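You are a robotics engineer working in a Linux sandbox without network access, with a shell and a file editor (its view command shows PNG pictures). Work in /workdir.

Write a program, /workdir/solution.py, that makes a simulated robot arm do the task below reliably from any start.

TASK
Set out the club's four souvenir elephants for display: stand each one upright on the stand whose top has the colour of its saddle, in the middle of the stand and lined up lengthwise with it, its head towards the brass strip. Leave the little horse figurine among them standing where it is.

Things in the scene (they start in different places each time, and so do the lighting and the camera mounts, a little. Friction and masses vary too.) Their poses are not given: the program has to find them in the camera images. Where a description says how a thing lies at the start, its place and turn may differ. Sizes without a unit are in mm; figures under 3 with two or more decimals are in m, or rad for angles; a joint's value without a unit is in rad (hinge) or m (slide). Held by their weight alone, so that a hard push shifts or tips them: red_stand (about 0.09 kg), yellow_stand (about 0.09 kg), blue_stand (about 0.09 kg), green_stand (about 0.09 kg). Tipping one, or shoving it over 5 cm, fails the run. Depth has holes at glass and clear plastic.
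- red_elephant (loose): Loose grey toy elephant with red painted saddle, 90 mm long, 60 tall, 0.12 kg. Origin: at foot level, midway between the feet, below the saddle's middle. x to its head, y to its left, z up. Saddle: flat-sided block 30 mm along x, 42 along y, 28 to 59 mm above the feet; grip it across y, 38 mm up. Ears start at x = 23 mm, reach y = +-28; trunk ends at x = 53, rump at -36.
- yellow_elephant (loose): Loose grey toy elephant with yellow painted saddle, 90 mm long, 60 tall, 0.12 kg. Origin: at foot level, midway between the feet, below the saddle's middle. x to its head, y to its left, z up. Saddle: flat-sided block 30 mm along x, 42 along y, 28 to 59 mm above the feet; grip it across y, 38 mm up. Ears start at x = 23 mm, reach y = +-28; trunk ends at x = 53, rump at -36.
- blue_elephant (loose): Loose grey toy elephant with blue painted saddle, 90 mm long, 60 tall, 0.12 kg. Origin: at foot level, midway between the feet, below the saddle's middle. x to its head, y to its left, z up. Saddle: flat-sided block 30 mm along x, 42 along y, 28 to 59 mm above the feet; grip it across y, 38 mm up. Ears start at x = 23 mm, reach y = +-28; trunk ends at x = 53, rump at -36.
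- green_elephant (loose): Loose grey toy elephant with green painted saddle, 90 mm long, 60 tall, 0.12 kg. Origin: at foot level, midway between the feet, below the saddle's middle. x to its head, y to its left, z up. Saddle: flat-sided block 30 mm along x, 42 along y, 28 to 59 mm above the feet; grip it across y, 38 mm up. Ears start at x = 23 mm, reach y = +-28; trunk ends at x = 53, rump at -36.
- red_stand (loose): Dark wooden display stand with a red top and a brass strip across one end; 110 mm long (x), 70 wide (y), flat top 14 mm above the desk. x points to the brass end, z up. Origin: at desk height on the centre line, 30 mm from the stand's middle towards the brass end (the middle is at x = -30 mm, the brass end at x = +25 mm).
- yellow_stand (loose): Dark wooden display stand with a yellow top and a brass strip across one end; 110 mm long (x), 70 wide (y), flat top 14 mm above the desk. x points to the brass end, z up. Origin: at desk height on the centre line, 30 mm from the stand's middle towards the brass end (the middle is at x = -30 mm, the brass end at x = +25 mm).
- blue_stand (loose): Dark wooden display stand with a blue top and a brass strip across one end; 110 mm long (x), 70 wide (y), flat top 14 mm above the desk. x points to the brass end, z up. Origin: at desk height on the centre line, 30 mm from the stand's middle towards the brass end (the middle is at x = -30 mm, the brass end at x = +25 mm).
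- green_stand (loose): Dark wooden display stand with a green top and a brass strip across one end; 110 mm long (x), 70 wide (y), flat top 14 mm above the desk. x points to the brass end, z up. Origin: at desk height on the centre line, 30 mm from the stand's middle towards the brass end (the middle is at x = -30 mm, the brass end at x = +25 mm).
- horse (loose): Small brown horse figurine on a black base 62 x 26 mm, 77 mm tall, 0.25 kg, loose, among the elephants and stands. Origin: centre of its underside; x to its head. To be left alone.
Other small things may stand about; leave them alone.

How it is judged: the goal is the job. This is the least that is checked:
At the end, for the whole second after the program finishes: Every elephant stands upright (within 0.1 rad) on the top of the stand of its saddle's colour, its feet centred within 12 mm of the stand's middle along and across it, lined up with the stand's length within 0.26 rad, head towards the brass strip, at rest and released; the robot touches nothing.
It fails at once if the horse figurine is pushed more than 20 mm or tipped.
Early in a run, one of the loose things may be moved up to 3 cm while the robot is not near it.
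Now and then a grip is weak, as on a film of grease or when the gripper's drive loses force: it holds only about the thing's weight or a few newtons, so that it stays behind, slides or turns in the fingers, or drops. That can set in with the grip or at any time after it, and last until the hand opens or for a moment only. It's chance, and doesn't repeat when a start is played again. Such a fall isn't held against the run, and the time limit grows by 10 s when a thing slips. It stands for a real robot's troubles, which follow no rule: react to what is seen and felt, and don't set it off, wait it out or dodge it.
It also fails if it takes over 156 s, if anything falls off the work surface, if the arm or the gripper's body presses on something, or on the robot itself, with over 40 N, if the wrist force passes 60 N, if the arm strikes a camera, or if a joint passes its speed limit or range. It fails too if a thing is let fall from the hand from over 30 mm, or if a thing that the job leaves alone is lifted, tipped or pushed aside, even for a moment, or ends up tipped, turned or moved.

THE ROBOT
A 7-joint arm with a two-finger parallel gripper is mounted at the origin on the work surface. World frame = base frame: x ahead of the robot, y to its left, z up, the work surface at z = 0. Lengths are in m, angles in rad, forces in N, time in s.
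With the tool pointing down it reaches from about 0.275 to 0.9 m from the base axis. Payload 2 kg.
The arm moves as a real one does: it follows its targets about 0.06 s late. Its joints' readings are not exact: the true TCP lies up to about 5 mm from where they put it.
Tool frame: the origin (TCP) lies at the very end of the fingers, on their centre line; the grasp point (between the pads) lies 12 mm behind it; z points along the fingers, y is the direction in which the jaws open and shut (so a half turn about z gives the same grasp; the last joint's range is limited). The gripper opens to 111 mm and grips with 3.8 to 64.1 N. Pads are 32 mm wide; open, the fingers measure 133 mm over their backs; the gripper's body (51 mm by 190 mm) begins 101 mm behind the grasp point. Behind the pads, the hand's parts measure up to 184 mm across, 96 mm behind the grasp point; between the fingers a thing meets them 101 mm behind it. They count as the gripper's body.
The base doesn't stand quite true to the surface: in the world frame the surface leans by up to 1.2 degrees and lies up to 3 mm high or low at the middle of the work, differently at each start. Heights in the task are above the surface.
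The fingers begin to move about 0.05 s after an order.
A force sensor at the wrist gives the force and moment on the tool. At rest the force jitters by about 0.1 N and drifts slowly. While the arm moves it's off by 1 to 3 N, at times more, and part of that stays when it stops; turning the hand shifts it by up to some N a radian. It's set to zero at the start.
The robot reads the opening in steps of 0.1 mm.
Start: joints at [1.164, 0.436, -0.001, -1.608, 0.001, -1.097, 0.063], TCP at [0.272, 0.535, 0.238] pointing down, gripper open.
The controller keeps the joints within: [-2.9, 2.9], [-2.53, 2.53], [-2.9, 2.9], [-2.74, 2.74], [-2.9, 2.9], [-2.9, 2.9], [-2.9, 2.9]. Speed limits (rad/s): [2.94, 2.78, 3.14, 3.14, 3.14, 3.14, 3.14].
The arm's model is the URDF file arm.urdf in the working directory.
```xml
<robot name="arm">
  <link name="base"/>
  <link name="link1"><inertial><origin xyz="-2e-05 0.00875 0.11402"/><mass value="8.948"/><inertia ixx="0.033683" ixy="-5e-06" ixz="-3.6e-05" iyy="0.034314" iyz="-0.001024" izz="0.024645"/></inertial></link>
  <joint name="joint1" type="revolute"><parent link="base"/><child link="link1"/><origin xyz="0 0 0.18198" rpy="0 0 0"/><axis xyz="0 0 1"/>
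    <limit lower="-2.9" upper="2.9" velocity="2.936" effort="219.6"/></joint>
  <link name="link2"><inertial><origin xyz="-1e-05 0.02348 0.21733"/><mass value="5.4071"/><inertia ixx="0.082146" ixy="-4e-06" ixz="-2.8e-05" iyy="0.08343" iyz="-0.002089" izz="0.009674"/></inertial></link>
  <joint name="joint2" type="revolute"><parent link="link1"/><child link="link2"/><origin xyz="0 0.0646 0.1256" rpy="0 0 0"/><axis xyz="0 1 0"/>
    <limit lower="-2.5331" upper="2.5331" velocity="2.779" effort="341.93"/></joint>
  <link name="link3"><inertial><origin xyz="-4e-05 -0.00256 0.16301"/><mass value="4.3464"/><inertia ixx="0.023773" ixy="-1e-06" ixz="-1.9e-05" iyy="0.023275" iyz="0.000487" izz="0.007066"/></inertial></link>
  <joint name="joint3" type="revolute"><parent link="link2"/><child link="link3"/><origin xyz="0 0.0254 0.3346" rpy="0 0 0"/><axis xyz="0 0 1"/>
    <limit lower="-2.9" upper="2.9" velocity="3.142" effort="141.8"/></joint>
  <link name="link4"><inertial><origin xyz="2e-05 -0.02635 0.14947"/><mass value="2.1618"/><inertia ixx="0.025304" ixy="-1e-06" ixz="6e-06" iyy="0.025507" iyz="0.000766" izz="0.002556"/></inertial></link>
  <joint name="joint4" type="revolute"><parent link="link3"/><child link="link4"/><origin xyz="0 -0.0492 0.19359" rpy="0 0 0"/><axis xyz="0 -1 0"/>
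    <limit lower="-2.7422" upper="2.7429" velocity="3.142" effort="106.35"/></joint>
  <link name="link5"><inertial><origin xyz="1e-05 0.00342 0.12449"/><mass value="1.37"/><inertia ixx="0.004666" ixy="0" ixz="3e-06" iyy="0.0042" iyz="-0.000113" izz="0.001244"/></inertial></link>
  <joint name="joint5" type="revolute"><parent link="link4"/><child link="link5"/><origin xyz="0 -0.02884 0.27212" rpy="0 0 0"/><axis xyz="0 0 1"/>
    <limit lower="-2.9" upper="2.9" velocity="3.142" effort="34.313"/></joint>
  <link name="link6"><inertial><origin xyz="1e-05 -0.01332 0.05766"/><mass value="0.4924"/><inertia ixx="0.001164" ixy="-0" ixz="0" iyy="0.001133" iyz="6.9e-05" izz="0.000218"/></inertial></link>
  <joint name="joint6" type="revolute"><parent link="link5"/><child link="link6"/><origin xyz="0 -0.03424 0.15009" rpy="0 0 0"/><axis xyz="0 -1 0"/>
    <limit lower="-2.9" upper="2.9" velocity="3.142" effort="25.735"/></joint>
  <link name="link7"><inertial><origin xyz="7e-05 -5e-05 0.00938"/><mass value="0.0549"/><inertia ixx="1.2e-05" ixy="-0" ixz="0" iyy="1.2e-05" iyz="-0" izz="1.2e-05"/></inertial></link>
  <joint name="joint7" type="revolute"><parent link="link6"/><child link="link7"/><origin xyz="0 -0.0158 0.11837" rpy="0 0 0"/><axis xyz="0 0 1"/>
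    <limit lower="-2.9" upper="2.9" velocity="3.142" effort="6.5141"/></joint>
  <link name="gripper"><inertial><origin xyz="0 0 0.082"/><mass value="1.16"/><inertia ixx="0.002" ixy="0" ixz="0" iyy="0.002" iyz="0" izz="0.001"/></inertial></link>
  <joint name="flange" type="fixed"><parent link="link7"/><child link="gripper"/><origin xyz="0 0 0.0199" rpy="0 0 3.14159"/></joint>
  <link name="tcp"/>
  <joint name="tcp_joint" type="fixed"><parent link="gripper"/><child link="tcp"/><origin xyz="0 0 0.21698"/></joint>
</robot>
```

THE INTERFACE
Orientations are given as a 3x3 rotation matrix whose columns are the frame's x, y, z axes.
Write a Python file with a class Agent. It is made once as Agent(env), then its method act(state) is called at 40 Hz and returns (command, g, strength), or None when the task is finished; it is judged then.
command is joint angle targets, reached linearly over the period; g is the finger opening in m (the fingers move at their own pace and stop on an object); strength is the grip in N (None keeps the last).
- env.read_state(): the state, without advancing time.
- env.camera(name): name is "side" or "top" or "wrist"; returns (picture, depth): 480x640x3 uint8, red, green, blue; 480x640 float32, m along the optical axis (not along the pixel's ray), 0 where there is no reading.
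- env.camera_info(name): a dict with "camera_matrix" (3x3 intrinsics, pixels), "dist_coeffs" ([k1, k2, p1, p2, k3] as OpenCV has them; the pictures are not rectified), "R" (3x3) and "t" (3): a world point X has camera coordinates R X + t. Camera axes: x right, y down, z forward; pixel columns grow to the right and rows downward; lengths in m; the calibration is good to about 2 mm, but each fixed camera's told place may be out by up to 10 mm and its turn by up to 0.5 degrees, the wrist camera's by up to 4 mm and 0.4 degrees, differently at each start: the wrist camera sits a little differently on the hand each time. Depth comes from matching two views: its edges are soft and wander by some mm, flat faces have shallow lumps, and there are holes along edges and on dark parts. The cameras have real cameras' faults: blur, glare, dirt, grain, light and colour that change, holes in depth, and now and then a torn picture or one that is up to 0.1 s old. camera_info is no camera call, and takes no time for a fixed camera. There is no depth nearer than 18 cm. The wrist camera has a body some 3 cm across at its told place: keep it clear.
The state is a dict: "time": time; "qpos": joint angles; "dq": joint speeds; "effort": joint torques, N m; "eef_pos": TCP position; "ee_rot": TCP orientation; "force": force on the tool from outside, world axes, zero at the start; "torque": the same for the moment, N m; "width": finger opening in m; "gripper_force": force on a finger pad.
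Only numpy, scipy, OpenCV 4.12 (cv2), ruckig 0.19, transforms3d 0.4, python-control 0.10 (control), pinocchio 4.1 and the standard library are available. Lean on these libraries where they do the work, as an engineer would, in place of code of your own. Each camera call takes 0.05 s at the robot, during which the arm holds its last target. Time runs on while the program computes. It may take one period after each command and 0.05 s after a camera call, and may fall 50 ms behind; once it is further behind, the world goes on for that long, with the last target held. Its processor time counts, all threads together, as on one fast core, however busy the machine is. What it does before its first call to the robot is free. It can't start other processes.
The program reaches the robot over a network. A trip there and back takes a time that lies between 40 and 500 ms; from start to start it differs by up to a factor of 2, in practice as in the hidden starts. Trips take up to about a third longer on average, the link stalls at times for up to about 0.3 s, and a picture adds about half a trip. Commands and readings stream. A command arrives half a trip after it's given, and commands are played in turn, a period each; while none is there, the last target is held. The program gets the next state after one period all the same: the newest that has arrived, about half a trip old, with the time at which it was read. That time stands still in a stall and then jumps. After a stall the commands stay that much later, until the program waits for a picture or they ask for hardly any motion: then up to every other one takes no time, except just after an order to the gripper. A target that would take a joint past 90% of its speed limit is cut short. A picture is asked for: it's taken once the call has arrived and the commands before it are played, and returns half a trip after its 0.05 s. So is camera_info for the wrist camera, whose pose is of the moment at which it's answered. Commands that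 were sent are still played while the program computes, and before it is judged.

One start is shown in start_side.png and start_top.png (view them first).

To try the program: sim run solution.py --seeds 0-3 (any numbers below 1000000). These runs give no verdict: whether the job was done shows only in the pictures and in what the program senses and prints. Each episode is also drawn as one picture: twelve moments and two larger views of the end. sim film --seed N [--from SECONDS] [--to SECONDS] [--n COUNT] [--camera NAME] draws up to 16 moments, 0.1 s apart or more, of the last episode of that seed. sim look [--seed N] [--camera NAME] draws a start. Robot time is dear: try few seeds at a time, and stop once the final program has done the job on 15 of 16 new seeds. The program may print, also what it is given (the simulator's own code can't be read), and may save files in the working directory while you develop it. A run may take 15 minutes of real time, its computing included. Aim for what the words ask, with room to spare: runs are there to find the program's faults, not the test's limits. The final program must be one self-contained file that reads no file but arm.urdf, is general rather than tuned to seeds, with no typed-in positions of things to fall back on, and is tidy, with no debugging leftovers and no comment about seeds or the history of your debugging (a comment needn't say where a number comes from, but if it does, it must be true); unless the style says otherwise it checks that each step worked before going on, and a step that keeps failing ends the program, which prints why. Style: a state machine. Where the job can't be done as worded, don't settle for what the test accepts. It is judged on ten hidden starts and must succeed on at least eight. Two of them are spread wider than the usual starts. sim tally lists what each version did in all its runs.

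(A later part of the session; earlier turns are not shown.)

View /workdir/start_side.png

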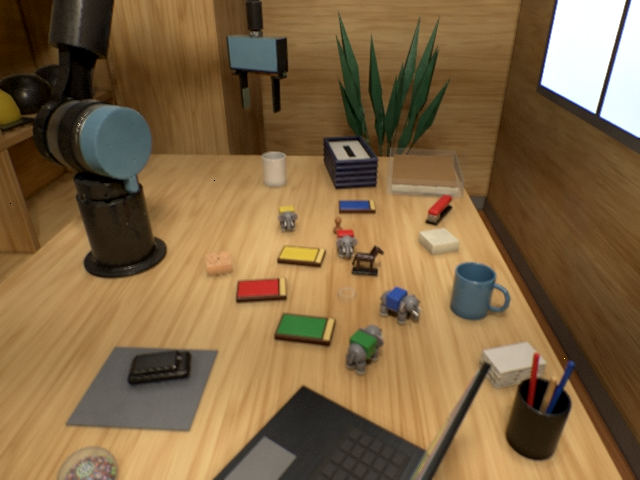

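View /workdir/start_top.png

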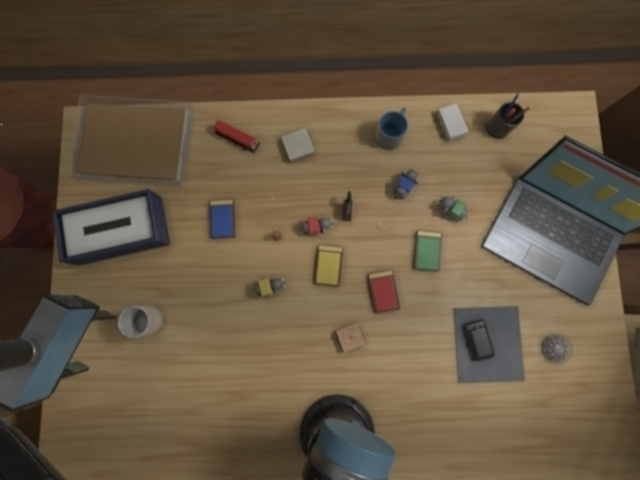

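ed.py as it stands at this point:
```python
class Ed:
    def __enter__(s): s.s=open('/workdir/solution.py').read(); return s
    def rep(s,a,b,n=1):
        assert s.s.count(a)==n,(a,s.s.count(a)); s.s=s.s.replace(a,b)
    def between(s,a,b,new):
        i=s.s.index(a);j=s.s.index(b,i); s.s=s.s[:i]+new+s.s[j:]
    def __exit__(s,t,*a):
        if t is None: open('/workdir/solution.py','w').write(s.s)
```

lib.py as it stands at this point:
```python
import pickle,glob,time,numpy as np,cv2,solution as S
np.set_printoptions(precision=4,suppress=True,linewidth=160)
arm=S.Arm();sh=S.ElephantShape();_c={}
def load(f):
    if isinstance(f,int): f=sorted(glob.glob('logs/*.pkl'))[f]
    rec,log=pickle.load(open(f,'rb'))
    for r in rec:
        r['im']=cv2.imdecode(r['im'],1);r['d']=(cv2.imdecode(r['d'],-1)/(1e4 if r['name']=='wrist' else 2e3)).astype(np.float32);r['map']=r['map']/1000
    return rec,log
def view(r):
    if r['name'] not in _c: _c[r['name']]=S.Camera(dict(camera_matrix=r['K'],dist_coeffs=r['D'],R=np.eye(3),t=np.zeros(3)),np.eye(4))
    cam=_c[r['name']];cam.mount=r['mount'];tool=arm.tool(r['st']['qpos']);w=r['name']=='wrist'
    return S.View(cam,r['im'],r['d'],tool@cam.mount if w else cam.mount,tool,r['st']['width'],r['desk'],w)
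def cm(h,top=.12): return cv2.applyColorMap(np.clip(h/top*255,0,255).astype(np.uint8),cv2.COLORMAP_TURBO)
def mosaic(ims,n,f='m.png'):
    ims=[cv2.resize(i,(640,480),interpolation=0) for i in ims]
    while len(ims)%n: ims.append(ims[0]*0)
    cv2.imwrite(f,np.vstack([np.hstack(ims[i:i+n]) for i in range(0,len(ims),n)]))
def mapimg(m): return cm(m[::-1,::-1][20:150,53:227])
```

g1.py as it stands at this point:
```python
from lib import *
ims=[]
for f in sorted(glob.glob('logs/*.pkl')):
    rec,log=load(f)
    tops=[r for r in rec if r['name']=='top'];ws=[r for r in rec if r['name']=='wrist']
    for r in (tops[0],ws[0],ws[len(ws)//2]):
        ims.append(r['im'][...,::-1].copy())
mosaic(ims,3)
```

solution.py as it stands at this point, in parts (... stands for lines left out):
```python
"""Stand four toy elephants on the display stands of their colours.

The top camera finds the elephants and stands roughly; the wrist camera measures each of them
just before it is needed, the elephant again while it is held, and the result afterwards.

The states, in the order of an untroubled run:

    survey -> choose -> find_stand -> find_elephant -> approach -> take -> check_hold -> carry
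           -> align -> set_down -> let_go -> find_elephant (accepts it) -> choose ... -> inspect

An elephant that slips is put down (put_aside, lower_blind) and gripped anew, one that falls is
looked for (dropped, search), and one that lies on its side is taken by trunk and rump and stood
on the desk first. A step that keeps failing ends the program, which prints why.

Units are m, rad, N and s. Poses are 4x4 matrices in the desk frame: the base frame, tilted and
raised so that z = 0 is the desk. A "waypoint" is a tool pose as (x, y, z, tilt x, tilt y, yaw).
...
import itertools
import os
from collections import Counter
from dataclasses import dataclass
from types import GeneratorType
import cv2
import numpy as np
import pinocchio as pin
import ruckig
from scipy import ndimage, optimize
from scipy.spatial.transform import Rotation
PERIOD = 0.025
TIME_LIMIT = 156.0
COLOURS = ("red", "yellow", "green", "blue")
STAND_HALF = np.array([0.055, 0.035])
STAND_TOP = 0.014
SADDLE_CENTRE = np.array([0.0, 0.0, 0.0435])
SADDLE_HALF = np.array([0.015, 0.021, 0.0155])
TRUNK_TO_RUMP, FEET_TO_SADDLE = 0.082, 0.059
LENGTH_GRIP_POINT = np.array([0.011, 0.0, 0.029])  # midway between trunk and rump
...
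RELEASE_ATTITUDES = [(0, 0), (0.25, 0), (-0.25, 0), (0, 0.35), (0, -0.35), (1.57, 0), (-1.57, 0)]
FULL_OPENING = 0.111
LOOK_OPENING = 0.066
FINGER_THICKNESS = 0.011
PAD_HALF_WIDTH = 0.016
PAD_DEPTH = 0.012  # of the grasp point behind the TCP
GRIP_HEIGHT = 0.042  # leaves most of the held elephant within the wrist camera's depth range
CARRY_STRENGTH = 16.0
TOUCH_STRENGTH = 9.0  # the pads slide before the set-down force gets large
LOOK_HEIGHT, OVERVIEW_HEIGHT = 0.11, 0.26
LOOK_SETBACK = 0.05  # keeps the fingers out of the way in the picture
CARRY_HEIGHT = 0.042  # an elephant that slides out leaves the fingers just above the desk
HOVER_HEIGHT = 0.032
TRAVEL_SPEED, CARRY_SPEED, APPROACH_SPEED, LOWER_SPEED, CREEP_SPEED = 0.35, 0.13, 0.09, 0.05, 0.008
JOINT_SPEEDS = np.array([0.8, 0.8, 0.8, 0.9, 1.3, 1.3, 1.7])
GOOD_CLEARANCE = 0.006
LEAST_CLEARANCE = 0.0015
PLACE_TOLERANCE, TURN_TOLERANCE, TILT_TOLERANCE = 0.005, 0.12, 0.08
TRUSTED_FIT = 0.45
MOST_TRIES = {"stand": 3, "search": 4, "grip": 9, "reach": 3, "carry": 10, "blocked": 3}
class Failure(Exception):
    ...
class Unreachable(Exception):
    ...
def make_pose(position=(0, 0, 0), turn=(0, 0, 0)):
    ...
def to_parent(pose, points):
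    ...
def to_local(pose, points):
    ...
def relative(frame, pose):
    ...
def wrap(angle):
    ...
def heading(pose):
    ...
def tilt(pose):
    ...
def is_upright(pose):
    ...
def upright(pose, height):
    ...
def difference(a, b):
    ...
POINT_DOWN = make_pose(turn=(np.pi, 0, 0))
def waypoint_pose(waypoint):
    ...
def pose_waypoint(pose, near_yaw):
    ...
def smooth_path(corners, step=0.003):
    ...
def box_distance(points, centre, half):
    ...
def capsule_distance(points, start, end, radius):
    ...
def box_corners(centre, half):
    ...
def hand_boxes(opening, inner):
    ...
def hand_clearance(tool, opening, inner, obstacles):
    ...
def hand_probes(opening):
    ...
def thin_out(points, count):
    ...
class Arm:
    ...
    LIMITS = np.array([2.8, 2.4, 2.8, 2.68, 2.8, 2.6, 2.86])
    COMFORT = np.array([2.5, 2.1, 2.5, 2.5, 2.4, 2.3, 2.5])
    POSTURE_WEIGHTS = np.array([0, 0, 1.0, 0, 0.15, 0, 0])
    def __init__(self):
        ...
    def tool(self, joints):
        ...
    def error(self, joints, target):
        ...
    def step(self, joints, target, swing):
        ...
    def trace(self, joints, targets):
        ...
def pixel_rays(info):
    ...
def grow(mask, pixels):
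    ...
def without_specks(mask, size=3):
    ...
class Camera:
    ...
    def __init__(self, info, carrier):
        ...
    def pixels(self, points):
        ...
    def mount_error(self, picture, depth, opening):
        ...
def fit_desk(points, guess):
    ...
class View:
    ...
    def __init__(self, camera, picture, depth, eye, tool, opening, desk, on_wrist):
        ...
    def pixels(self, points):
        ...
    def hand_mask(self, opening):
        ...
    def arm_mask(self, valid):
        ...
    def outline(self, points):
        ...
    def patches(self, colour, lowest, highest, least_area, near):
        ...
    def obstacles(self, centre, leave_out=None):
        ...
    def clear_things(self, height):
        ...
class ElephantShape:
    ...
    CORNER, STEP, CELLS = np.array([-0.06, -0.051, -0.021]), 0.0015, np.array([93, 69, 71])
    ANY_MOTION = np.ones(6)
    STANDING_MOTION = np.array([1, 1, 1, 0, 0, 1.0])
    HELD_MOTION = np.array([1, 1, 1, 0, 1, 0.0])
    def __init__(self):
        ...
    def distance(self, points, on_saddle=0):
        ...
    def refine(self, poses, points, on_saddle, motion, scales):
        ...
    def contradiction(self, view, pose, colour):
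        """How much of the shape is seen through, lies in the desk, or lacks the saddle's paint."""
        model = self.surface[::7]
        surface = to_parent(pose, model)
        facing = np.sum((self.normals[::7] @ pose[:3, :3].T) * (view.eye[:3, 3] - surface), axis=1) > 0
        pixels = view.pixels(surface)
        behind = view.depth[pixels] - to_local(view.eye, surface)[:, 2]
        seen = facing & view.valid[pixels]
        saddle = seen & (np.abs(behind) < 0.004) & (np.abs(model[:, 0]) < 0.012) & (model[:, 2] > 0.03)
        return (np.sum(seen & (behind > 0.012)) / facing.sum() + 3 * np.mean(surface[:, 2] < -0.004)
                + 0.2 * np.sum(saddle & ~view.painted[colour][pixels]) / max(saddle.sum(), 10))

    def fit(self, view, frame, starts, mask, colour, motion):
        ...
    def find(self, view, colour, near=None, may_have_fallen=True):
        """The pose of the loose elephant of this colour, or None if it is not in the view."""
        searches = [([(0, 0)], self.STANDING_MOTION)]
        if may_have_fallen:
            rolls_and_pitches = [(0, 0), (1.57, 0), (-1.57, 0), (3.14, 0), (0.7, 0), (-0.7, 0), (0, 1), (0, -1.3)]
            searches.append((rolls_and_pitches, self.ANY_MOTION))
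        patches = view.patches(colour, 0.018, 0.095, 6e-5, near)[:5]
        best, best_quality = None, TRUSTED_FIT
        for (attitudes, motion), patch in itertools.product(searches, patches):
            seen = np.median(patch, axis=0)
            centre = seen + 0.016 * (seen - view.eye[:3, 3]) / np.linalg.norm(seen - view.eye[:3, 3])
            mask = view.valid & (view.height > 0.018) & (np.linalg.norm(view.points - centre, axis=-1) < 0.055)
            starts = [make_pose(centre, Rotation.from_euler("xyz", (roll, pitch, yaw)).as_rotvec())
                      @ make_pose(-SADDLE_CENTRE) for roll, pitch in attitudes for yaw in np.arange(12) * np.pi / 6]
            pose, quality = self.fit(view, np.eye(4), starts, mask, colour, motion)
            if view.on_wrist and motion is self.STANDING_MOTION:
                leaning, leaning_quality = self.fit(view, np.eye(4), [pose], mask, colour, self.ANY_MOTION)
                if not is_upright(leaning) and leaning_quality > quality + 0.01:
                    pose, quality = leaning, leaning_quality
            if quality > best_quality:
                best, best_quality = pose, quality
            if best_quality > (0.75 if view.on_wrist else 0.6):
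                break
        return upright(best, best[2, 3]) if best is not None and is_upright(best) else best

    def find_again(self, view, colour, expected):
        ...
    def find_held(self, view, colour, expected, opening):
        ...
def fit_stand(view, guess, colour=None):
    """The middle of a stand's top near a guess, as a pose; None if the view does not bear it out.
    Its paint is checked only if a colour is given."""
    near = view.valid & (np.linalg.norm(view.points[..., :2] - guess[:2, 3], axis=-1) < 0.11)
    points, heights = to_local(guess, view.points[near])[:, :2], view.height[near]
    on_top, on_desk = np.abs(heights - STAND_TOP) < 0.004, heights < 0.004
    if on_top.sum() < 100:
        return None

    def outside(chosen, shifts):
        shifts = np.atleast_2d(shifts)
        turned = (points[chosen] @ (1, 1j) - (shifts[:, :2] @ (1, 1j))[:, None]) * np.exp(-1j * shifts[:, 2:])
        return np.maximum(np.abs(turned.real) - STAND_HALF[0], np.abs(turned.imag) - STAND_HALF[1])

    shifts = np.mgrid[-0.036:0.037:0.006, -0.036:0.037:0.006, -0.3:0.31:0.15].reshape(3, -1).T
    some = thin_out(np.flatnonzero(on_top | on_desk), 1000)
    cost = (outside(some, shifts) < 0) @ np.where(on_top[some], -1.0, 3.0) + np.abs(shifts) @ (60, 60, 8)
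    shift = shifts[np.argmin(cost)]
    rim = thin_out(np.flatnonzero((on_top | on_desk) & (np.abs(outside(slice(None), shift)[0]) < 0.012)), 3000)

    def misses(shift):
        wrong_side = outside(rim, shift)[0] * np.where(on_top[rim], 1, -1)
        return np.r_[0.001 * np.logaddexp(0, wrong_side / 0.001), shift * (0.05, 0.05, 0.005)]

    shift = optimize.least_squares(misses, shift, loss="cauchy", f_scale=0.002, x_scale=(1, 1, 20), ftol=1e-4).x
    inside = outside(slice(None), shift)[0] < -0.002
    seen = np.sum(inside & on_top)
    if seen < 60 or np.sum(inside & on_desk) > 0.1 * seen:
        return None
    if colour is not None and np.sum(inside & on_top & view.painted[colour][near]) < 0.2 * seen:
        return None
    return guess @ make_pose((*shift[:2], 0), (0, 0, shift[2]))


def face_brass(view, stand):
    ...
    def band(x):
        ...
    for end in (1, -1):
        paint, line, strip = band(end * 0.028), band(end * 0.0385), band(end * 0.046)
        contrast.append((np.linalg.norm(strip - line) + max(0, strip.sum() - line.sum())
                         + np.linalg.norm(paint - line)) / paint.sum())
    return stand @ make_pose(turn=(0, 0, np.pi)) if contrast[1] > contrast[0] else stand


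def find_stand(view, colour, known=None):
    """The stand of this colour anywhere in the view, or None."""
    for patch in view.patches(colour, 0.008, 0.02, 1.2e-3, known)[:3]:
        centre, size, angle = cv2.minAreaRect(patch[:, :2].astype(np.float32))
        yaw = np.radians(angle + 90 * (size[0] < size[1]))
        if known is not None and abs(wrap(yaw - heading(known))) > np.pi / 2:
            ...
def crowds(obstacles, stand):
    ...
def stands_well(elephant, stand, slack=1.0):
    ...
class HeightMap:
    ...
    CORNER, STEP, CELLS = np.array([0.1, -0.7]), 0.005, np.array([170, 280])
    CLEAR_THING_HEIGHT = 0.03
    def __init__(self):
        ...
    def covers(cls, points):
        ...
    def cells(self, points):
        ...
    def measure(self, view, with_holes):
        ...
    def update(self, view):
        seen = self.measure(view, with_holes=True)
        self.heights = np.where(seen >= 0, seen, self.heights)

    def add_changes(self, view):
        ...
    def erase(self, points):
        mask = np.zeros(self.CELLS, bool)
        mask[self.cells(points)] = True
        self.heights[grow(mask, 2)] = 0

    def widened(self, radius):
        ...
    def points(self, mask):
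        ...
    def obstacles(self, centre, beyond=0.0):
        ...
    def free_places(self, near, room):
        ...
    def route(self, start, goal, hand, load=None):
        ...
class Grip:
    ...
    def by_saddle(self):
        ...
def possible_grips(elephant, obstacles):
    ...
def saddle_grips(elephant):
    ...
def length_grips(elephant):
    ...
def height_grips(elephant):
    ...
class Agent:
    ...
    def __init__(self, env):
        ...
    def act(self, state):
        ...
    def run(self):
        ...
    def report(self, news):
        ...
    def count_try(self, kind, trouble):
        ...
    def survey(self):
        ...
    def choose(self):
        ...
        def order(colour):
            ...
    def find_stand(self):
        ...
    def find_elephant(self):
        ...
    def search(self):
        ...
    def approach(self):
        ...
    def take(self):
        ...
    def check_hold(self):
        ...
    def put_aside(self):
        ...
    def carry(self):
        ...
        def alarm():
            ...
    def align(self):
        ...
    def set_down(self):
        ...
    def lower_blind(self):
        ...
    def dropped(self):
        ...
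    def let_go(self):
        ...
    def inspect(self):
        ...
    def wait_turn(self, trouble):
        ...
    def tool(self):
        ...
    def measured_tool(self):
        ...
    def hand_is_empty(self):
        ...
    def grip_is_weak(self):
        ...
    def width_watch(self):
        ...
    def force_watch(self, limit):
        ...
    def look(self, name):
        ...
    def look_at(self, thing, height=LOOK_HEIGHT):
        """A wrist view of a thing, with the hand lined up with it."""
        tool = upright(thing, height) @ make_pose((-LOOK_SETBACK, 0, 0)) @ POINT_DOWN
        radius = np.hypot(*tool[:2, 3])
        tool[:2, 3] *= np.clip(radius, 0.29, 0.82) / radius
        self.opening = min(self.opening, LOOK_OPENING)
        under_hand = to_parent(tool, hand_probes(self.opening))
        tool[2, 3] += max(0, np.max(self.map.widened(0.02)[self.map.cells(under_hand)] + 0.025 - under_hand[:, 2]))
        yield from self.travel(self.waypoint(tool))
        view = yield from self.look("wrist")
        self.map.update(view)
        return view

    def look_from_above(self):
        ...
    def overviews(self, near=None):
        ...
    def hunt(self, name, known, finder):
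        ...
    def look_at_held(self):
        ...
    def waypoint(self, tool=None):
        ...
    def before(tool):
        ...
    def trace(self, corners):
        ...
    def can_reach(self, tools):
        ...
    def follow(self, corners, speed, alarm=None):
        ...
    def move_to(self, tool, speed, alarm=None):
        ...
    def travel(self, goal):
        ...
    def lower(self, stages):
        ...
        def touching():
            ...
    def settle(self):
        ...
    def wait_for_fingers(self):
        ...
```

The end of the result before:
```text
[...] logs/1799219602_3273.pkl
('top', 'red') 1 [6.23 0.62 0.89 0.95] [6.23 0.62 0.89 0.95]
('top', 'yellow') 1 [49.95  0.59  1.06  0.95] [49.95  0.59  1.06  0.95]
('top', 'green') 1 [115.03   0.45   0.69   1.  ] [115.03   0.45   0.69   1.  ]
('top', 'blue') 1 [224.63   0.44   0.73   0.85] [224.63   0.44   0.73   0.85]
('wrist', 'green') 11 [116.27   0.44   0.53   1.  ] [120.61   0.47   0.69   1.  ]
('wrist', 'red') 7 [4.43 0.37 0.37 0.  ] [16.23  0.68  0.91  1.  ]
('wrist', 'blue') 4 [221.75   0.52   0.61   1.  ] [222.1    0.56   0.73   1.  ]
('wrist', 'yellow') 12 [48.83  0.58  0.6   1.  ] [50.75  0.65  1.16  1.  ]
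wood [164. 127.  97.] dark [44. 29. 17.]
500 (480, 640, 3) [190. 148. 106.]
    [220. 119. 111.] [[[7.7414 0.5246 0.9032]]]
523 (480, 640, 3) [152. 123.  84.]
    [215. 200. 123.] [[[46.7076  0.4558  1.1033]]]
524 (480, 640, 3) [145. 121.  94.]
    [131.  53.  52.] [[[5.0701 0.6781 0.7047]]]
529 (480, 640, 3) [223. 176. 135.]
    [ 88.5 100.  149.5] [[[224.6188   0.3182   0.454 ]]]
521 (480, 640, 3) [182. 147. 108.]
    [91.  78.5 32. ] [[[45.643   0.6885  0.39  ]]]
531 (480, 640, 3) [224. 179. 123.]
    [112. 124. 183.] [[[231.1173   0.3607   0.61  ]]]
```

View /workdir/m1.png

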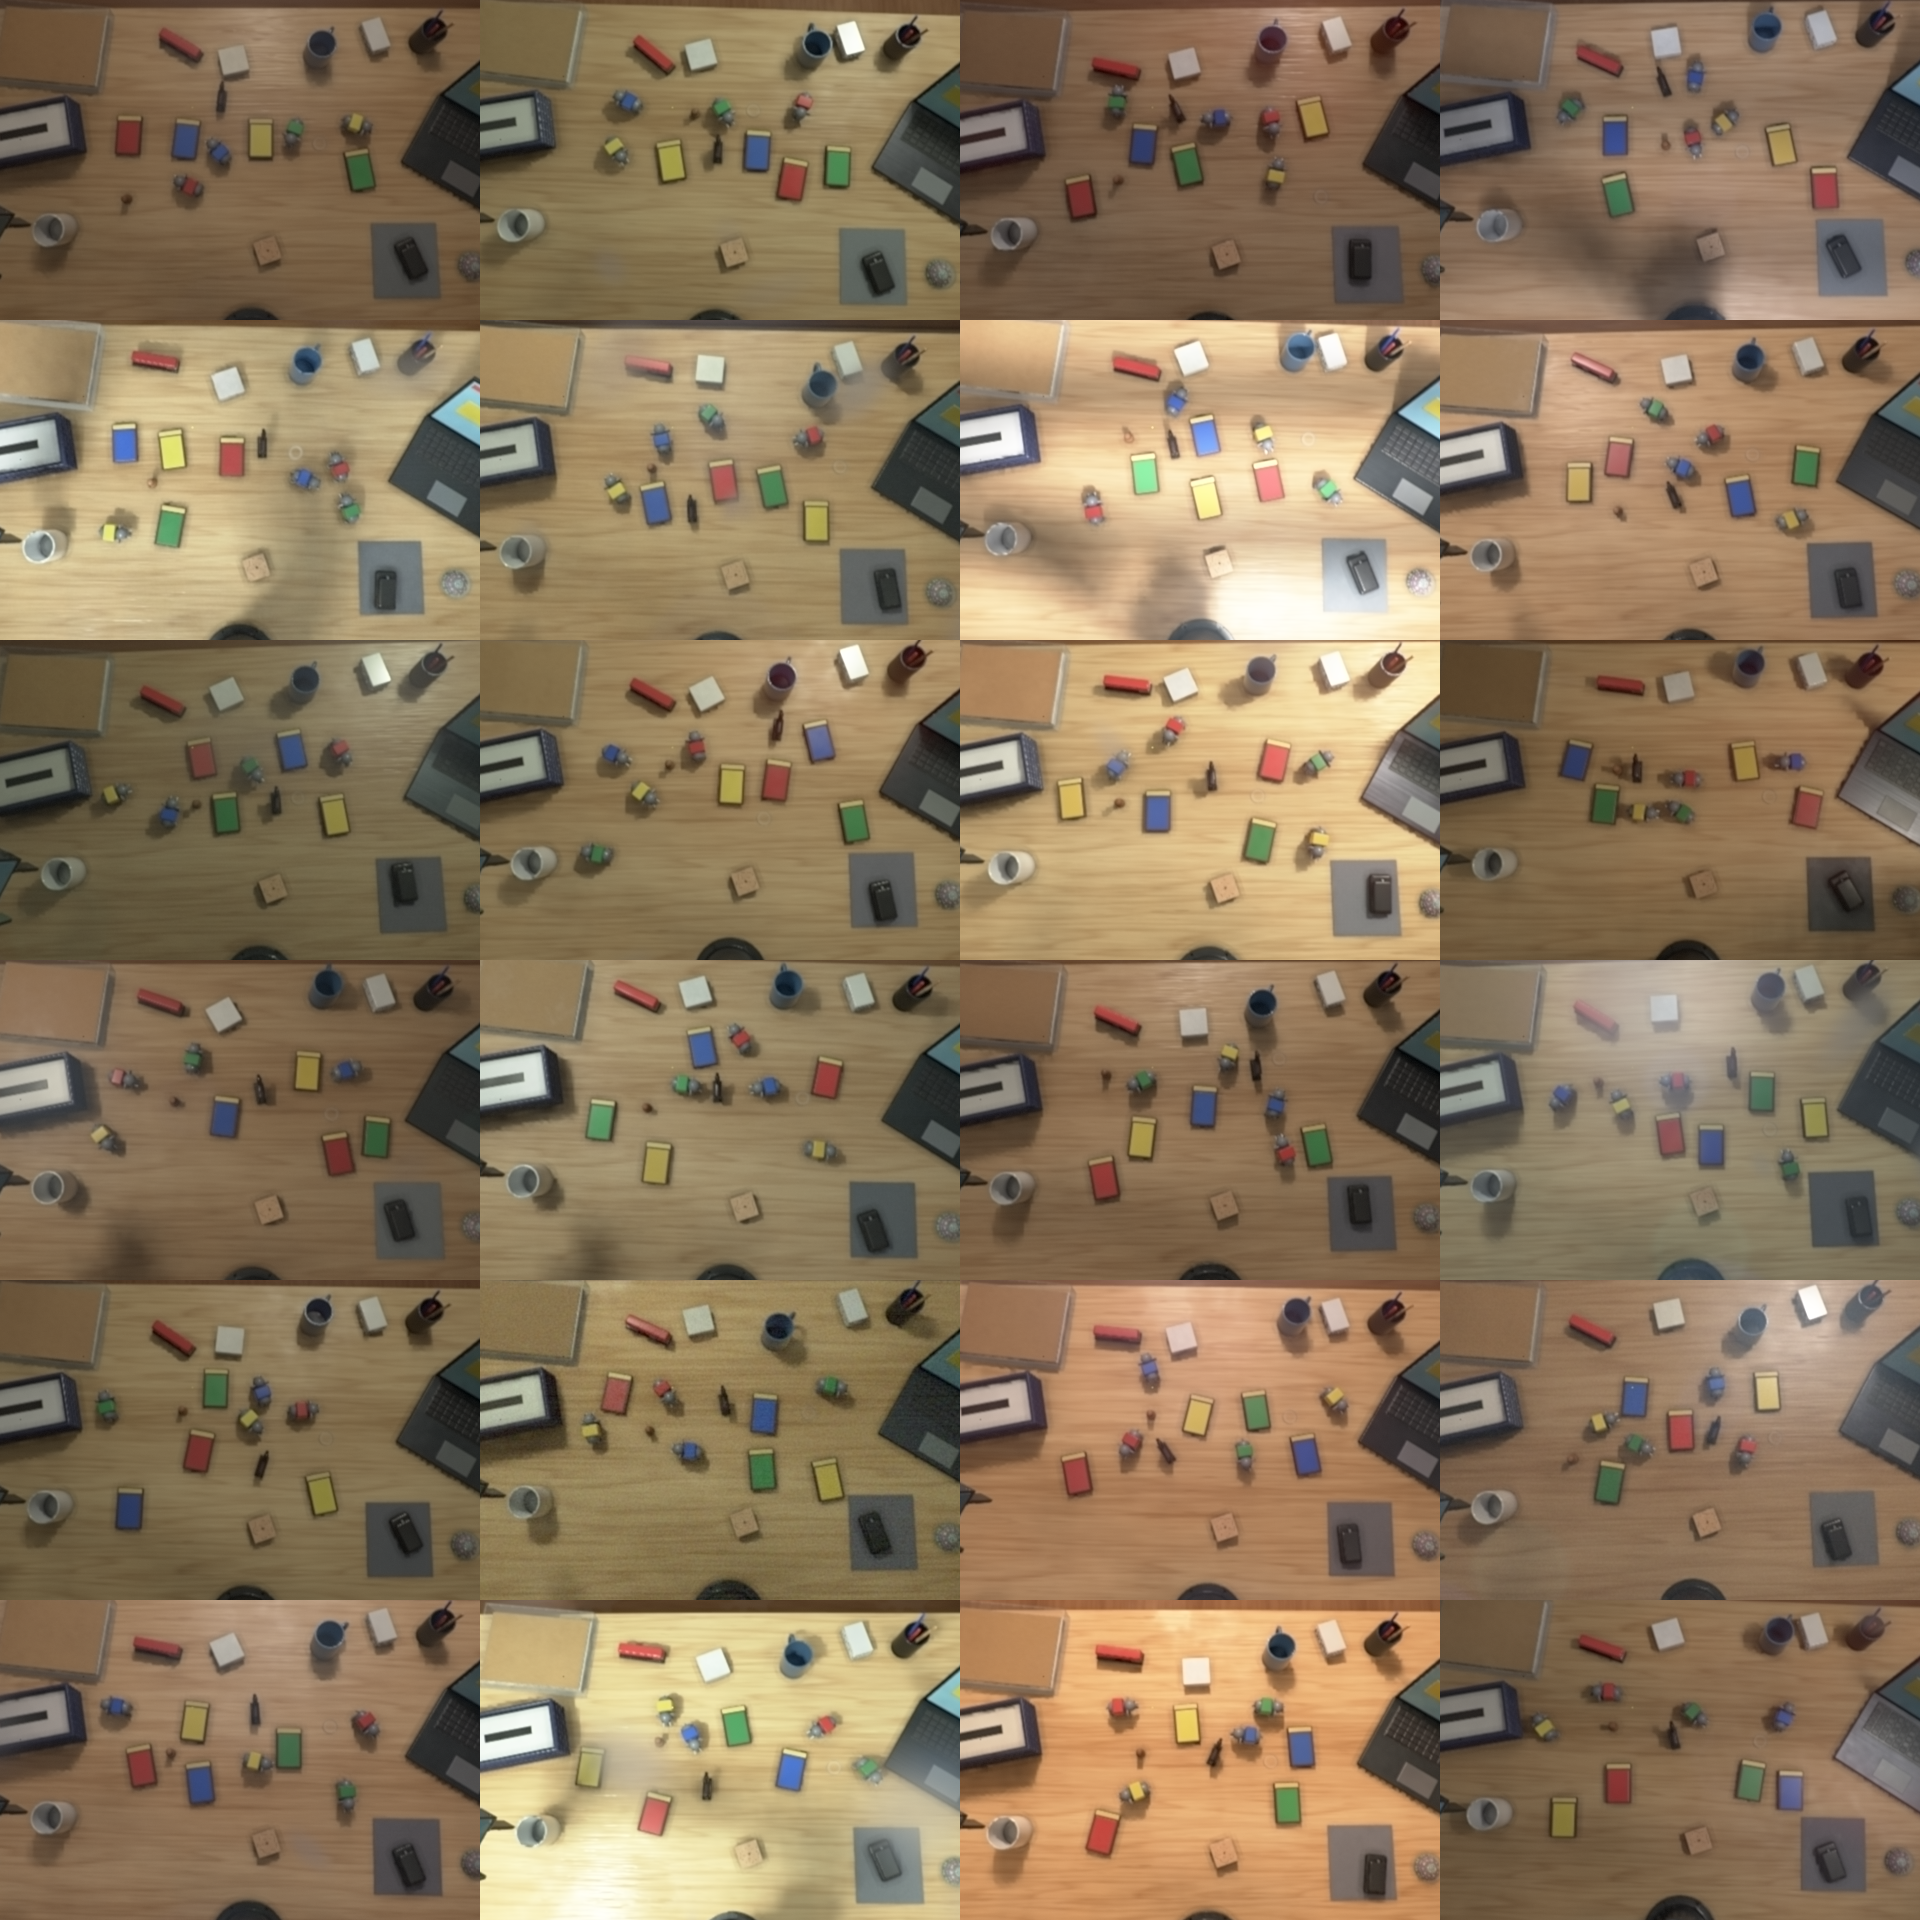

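```bash
cd /workdir && cp solution.py sol_before.py && python - <<'E'
from ed import Ed
with Ed() as e:
    e.rep('''        """How much of the shape is seen through, lies in the desk, or lacks the saddle's paint."""''',
          '''        """How much of the shape is seen through, lies in the desk, or is not painted as it should be.
        A sheen may pale the paint, so its lack counts for less than another colour does."""''')
    e.rep('''        return (np.sum(seen & (behind > 0.012)) / facing.sum() + 3 * np.mean(surface[:, 2] < -0.004)
                + 0.2 * np.sum(saddle & ~view.painted[colour][pixels]) / max(saddle.sum(), 10))
''','''        paints = {name: np.sum(saddle & mask[pixels]) / max(saddle.sum(), 10) for name, mask in view.painted.items()}
        lacking = min(saddle.sum() / 10, 1) - paints[colour]
        return (np.sum(seen & (behind > 0.012)) / facing.sum() + 3 * np.mean(surface[:, 2] < -0.004)
                + 0.2 * lacking + max(paints.values()) - paints[colour])
''')
    e.rep('''        patches = view.patches(colour, 0.018, 0.095, 6e-5, near)[:5]
        best, best_quality = None, TRUSTED_FIT
        for (attitudes, motion), patch in itertools.product(searches, patches):
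            seen = np.median(patch, axis=0)
            centre = seen + 0.016 * (seen - view.eye[:3, 3]) / np.linalg.norm(seen - view.eye[:3, 3])
''','''        spots = [np.median(patch, axis=0) for patch in view.patches(colour, 0.018, 0.095, 6e-5, near)[:5]]
        if near is not None and not any(np.linalg.norm(spot[:2] - near[:2, 3]) < 0.03 for spot in spots):
            spots.append(np.r_[near[:2, 3], FEET_TO_SADDLE])  # its paint may be lost in a sheen
        best, best_quality = None, TRUSTED_FIT
        for (attitudes, motion), spot in itertools.product(searches, spots):
            centre = spot + 0.016 * (spot - view.eye[:3, 3]) / np.linalg.norm(spot - view.eye[:3, 3])
''')
    e.rep('''    Its paint is checked only if a colour is given."""''','''    If a colour is given, it must not show another one."""''')
    e.rep('''    inside = outside(slice(None), shift)[0] < -0.002
    seen = np.sum(inside & on_top)
    if seen < 60 or np.sum(inside & on_desk) > 0.1 * seen:
        return None
    if colour is not None and np.sum(inside & on_top & view.painted[colour][near]) < 0.2 * seen:
        return None
''','''    beyond = outside(slice(None), shift)[0]
    inside, around = beyond < -0.002, (beyond > 0.006) & (beyond < 0.02)
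    seen = np.sum(inside & on_top)
    if seen < 60 or np.sum(inside & on_desk) > 0.1 * seen or np.sum(around & on_top) > 0.6 * np.sum(around & on_desk):
        return None
    paints = {name: np.sum(inside & on_top & mask[near]) / seen for name, mask in view.painted.items()}
    if colour is not None and max(paints.values()) > max(paints[colour], 0.35):
        return None
''')
    e.rep('''        tool = upright(thing, height) @ make_pose((-LOOK_SETBACK, 0, 0)) @ POINT_DOWN
''','''        misses = self.tries["stand", self.colour] + self.tries["search", self.colour]
        setback = LOOK_SETBACK + 0.04 * (misses % 2)  # out of any glare or dirt that hid it
        tool = upright(thing, height) @ make_pose((-setback, 0, 0)) @ POINT_DOWN
''')
    e.rep('''        seen = self.measure(view, with_holes=True)
        self.heights = np.where(seen >= 0, seen, self.heights)
''','''        """Enter a view. Depth blurs over edges, so only its even parts may lower a cell."""
        seen = self.measure(view, with_holes=True)
        even = cv2.morphologyEx(view.depth, cv2.MORPH_GRADIENT, np.ones((5, 5), np.uint8)) < 0.007
        renewed = np.zeros(self.CELLS, bool)
        renewed[self.cells(view.points[view.valid & even])] = True
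        self.heights = np.where(renewed & (seen >= 0), seen, np.maximum(seen, self.heights))
''')
    e.rep('''        mask = np.zeros(self.CELLS, bool)
        mask[self.cells(points)] = True
        self.heights[grow(mask, 2)] = 0
''','''        """Take a body off the map, leaving the stand that it may have stood on."""
        mask = np.zeros(self.CELLS, bool)
        mask[self.cells(points)] = True
        self.heights[grow(mask, 2)] = STAND_TOP if points[:, 2].min() > STAND_TOP / 2 else 0
''')
E
cat > g3.py <<'E'
from lib import *
import sol_before as B
ims=[]
for f in sorted(glob.glob('logs/*.pkl'))[1:]:
    rec,log=load(f)
    ms=[S.HeightMap(),B.HeightMap()]
    first=[r for r in rec if r['name']=='top'][0]
    for r in [first]+[r for r in rec if r['name']=='wrist' and r['now'] in('find_stand','find_elephant','survey','search')]:
        v=view(r)
        for m in ms:m.update(v)
    ims+=[mapimg(m.heights) for m in ms]
mosaic(ims,2)
E
python g3.py
cat > g4.py <<'E'
from lib import *
import sol_before as B
shb=B.ElephantShape()
for f in sorted(glob.glob('logs/*.pkl')):
    rec,log=load(f);print(f);n=0
    for i,r in enumerate(rec):
        c=r['colour']
        if r['name']!='wrist' or r['now'] not in('find_elephant','find_stand'): continue
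        v=view(r)
        if r['now']=='find_stand':
            k=r['stands'][c];a=B.fit_stand(v,k,c);b=S.fit_stand(v,k,c)
            wrong=[o for o in S.COLOURS if o!=c and S.fit_stand(v,k,o) is not None]
            if (a is None)!=(b is None) or wrong: print(i,'stand',a is None,b is None,wrong)
            continue
        k=r['eleph'][c];a=shb.find(v,c,k);t=time.time();b=sh.find(v,c,k);t1=time.time()-t
        sa,sb=B.fit_stand(v,r['stands'][c],c),S.fit_stand(v,r['stands'][c],c)
        if (sa is None)!=(sb is None): print(i,'stand2',sa is None,sb is None)
        o=S.COLOURS[(S.COLOURS.index(c)+1+i%3)%4];w=sh.find(v,o,k)
        v.painted[c]=v.painted[c]&False;t=time.time();p=sh.find(v,c,k);t2=time.time()-t
        D=lambda x,y:None if x is None or y is None else np.round(S.difference(x,y),3)
        print(i,c,'tilt',None if a is None else round(S.tilt(a),2),'same',D(a,b),'pale',D(a,p),'wrong colour taken' if w is not None and a is not None and S.difference(a,w)[0]<.03 else '',round(t1,2),round(t2,2))
E
python g4.py
```

View /workdir/m.png

```text
logs/1799219131_32690.pkl
2 green tilt 0.0 same [0. 0.] pale [0.    0.003]  0.1 0.32
7 green tilt 1.57 same [0. 0.] pale None  0.53 0.32
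12 green tilt 1.56 same [0. 0.] pale None  0.38 0.27
18 green tilt 0.0 same [0. 0.] pale [0.    0.005]  0.09 0.28
23 green tilt 0.0 same [0. 0.] pale [0.   0.01]  0.11 0.23
25 red tilt 0.0 same [0. 0.] pale [0.    0.003]  0.08 0.23
30 red tilt 0.0 same [0. 0.] pale [0.    0.009]  0.11 0.36
32 blue tilt 0.0 same [0. 0.] pale [0.    0.001]  0.14 0.28
37 blue tilt 0.0 same [0. 0.] pale [0.001 0.001]  0.1 0.3
39 yellow tilt 0.0 same [0. 0.] pale [0.001 0.006]  0.1 0.35
44 yellow tilt 0.0 same [0. 0.] pale [0.   0.01]  0.12 0.3
logs/1799219555_3274.pkl
2 red tilt 0.0 same [0. 0.] pale [0.    0.002]  0.13 0.29
8 red tilt 0.0 same [0. 0.] pale [0.001 0.009]  0.11 0.29
9 red tilt 0.0 same [0. 0.] pale [0.    0.003]  0.12 0.27
11 red tilt 0.0 same [0. 0.] pale [0.    0.004]  0.12 0.24
16 red tilt 0.0 same [0. 0.] pale [0.    0.005]  0.11 0.28
18 blue tilt 0.0 same [0. 0.] pale [0.001 0.003]  0.12 0.37
23 blue tilt 0.0 same [0. 0.] pale [0.    0.005]  0.12 0.3
28 blue tilt 0.0 same [0. 0.] pale [0.    0.001]  0.11 0.26
33 blue tilt 0.0 same [0. 0.] pale [0. 0.]  0.1 0.28
35 yellow tilt 0.0 same [0. 0.] pale [0.    0.003]  0.12 0.28
40 yellow tilt 0.0 same [0. 0.] pale [0.    0.003]  0.1 0.25
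42 green tilt 0.0 same [0. 0.] pale [0.    0.002]  0.1 0.33
47 green tilt 0.0 same [0. 0.] pale [0.    0.002]  0.12 0.35
logs/1799219596_3272.pkl
6 blue tilt 0.0 same [0. 0.] pale [0.    0.008]  0.13 0.3
11 blue tilt 0.0 same [0. 0.] pale [0.    0.008]  0.1 0.31
13 yellow tilt 0.0 same [0. 0.] pale [0.    0.003]  0.1 0.28
19 yellow tilt 1.57 same [0. 0.] pale None  0.43 0.35
20 yellow tilt 1.57 same [0. 0.] pale None  0.47 0.31
25 yellow tilt 0.0 same [0. 0.] pale [0.    0.001]  0.11 0.32
30 yellow tilt 0.0 same [0. 0.] pale [0.    0.009]  0.11 0.3
32 red tilt 0.0 same [0.    0.004] pale [0.    0.004]  0.64 0.36
38 red tilt 0.0 same [0. 0.] pale None  0.12 0.36
39 red tilt 0.0 same [0. 0.] pale [0.    0.003]  0.13 0.34
44 red tilt 0.0 same [0. 0.] pale [0.    0.015]  0.09 0.27
46 green tilt 0.0 same [0. 0.] pale [0.    0.005]  0.09 0.3
51 green tilt 0.0 same [0. 0.] pale [0.001 0.013]  0.08 0.22
56 green tilt 0.0 same [0. 0.] pale [0.   0.01]  0.1 0.26
logs/1799219602_3273.pkl
2 green tilt 0.0 same [0. 0.] pale [0.    0.006]  0.1 0.33
7 green tilt 0.0 same [0. 0.] pale [0.    0.002]  0.1 0.21
9 red tilt 0.0 same [0. 0.] pale [0.    0.005]  0.08 0.25
15 red tilt 0.0 same [0. 0.] pale None  0.09 0.27
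16 red tilt 0.0 same [0. 0.] pale [0.    0.005]  0.13 0.26
21 red tilt 0.0 same [0. 0.] pale [0.    0.009]  0.1 0.28
23 yellow tilt 0.0 same [0. 0.] pale [0.    0.004]  0.11 0.3
28 yellow tilt 0.0 same [0. 0.] pale [0.    0.011]  0.1 0.21
30 blue tilt 0.0 same [0. 0.] pale [0.001 0.004]  0.1 0.25
36 blue tilt 0.0 same [0. 0.] pale [0.    0.002]  0.1 0.23
42 blue tilt 1.57 same [0. 0.] pale None  0.36 0.33
46 blue tilt 1.57 same [0. 0.] pale None  0.39 0.34
52 blue tilt 0.0 same [0. 0.] pale [0.    0.003]  0.16 0.41
57 blue tilt 0.0 same [0. 0.] pale [0.    0.007]  0.15 0.32
```

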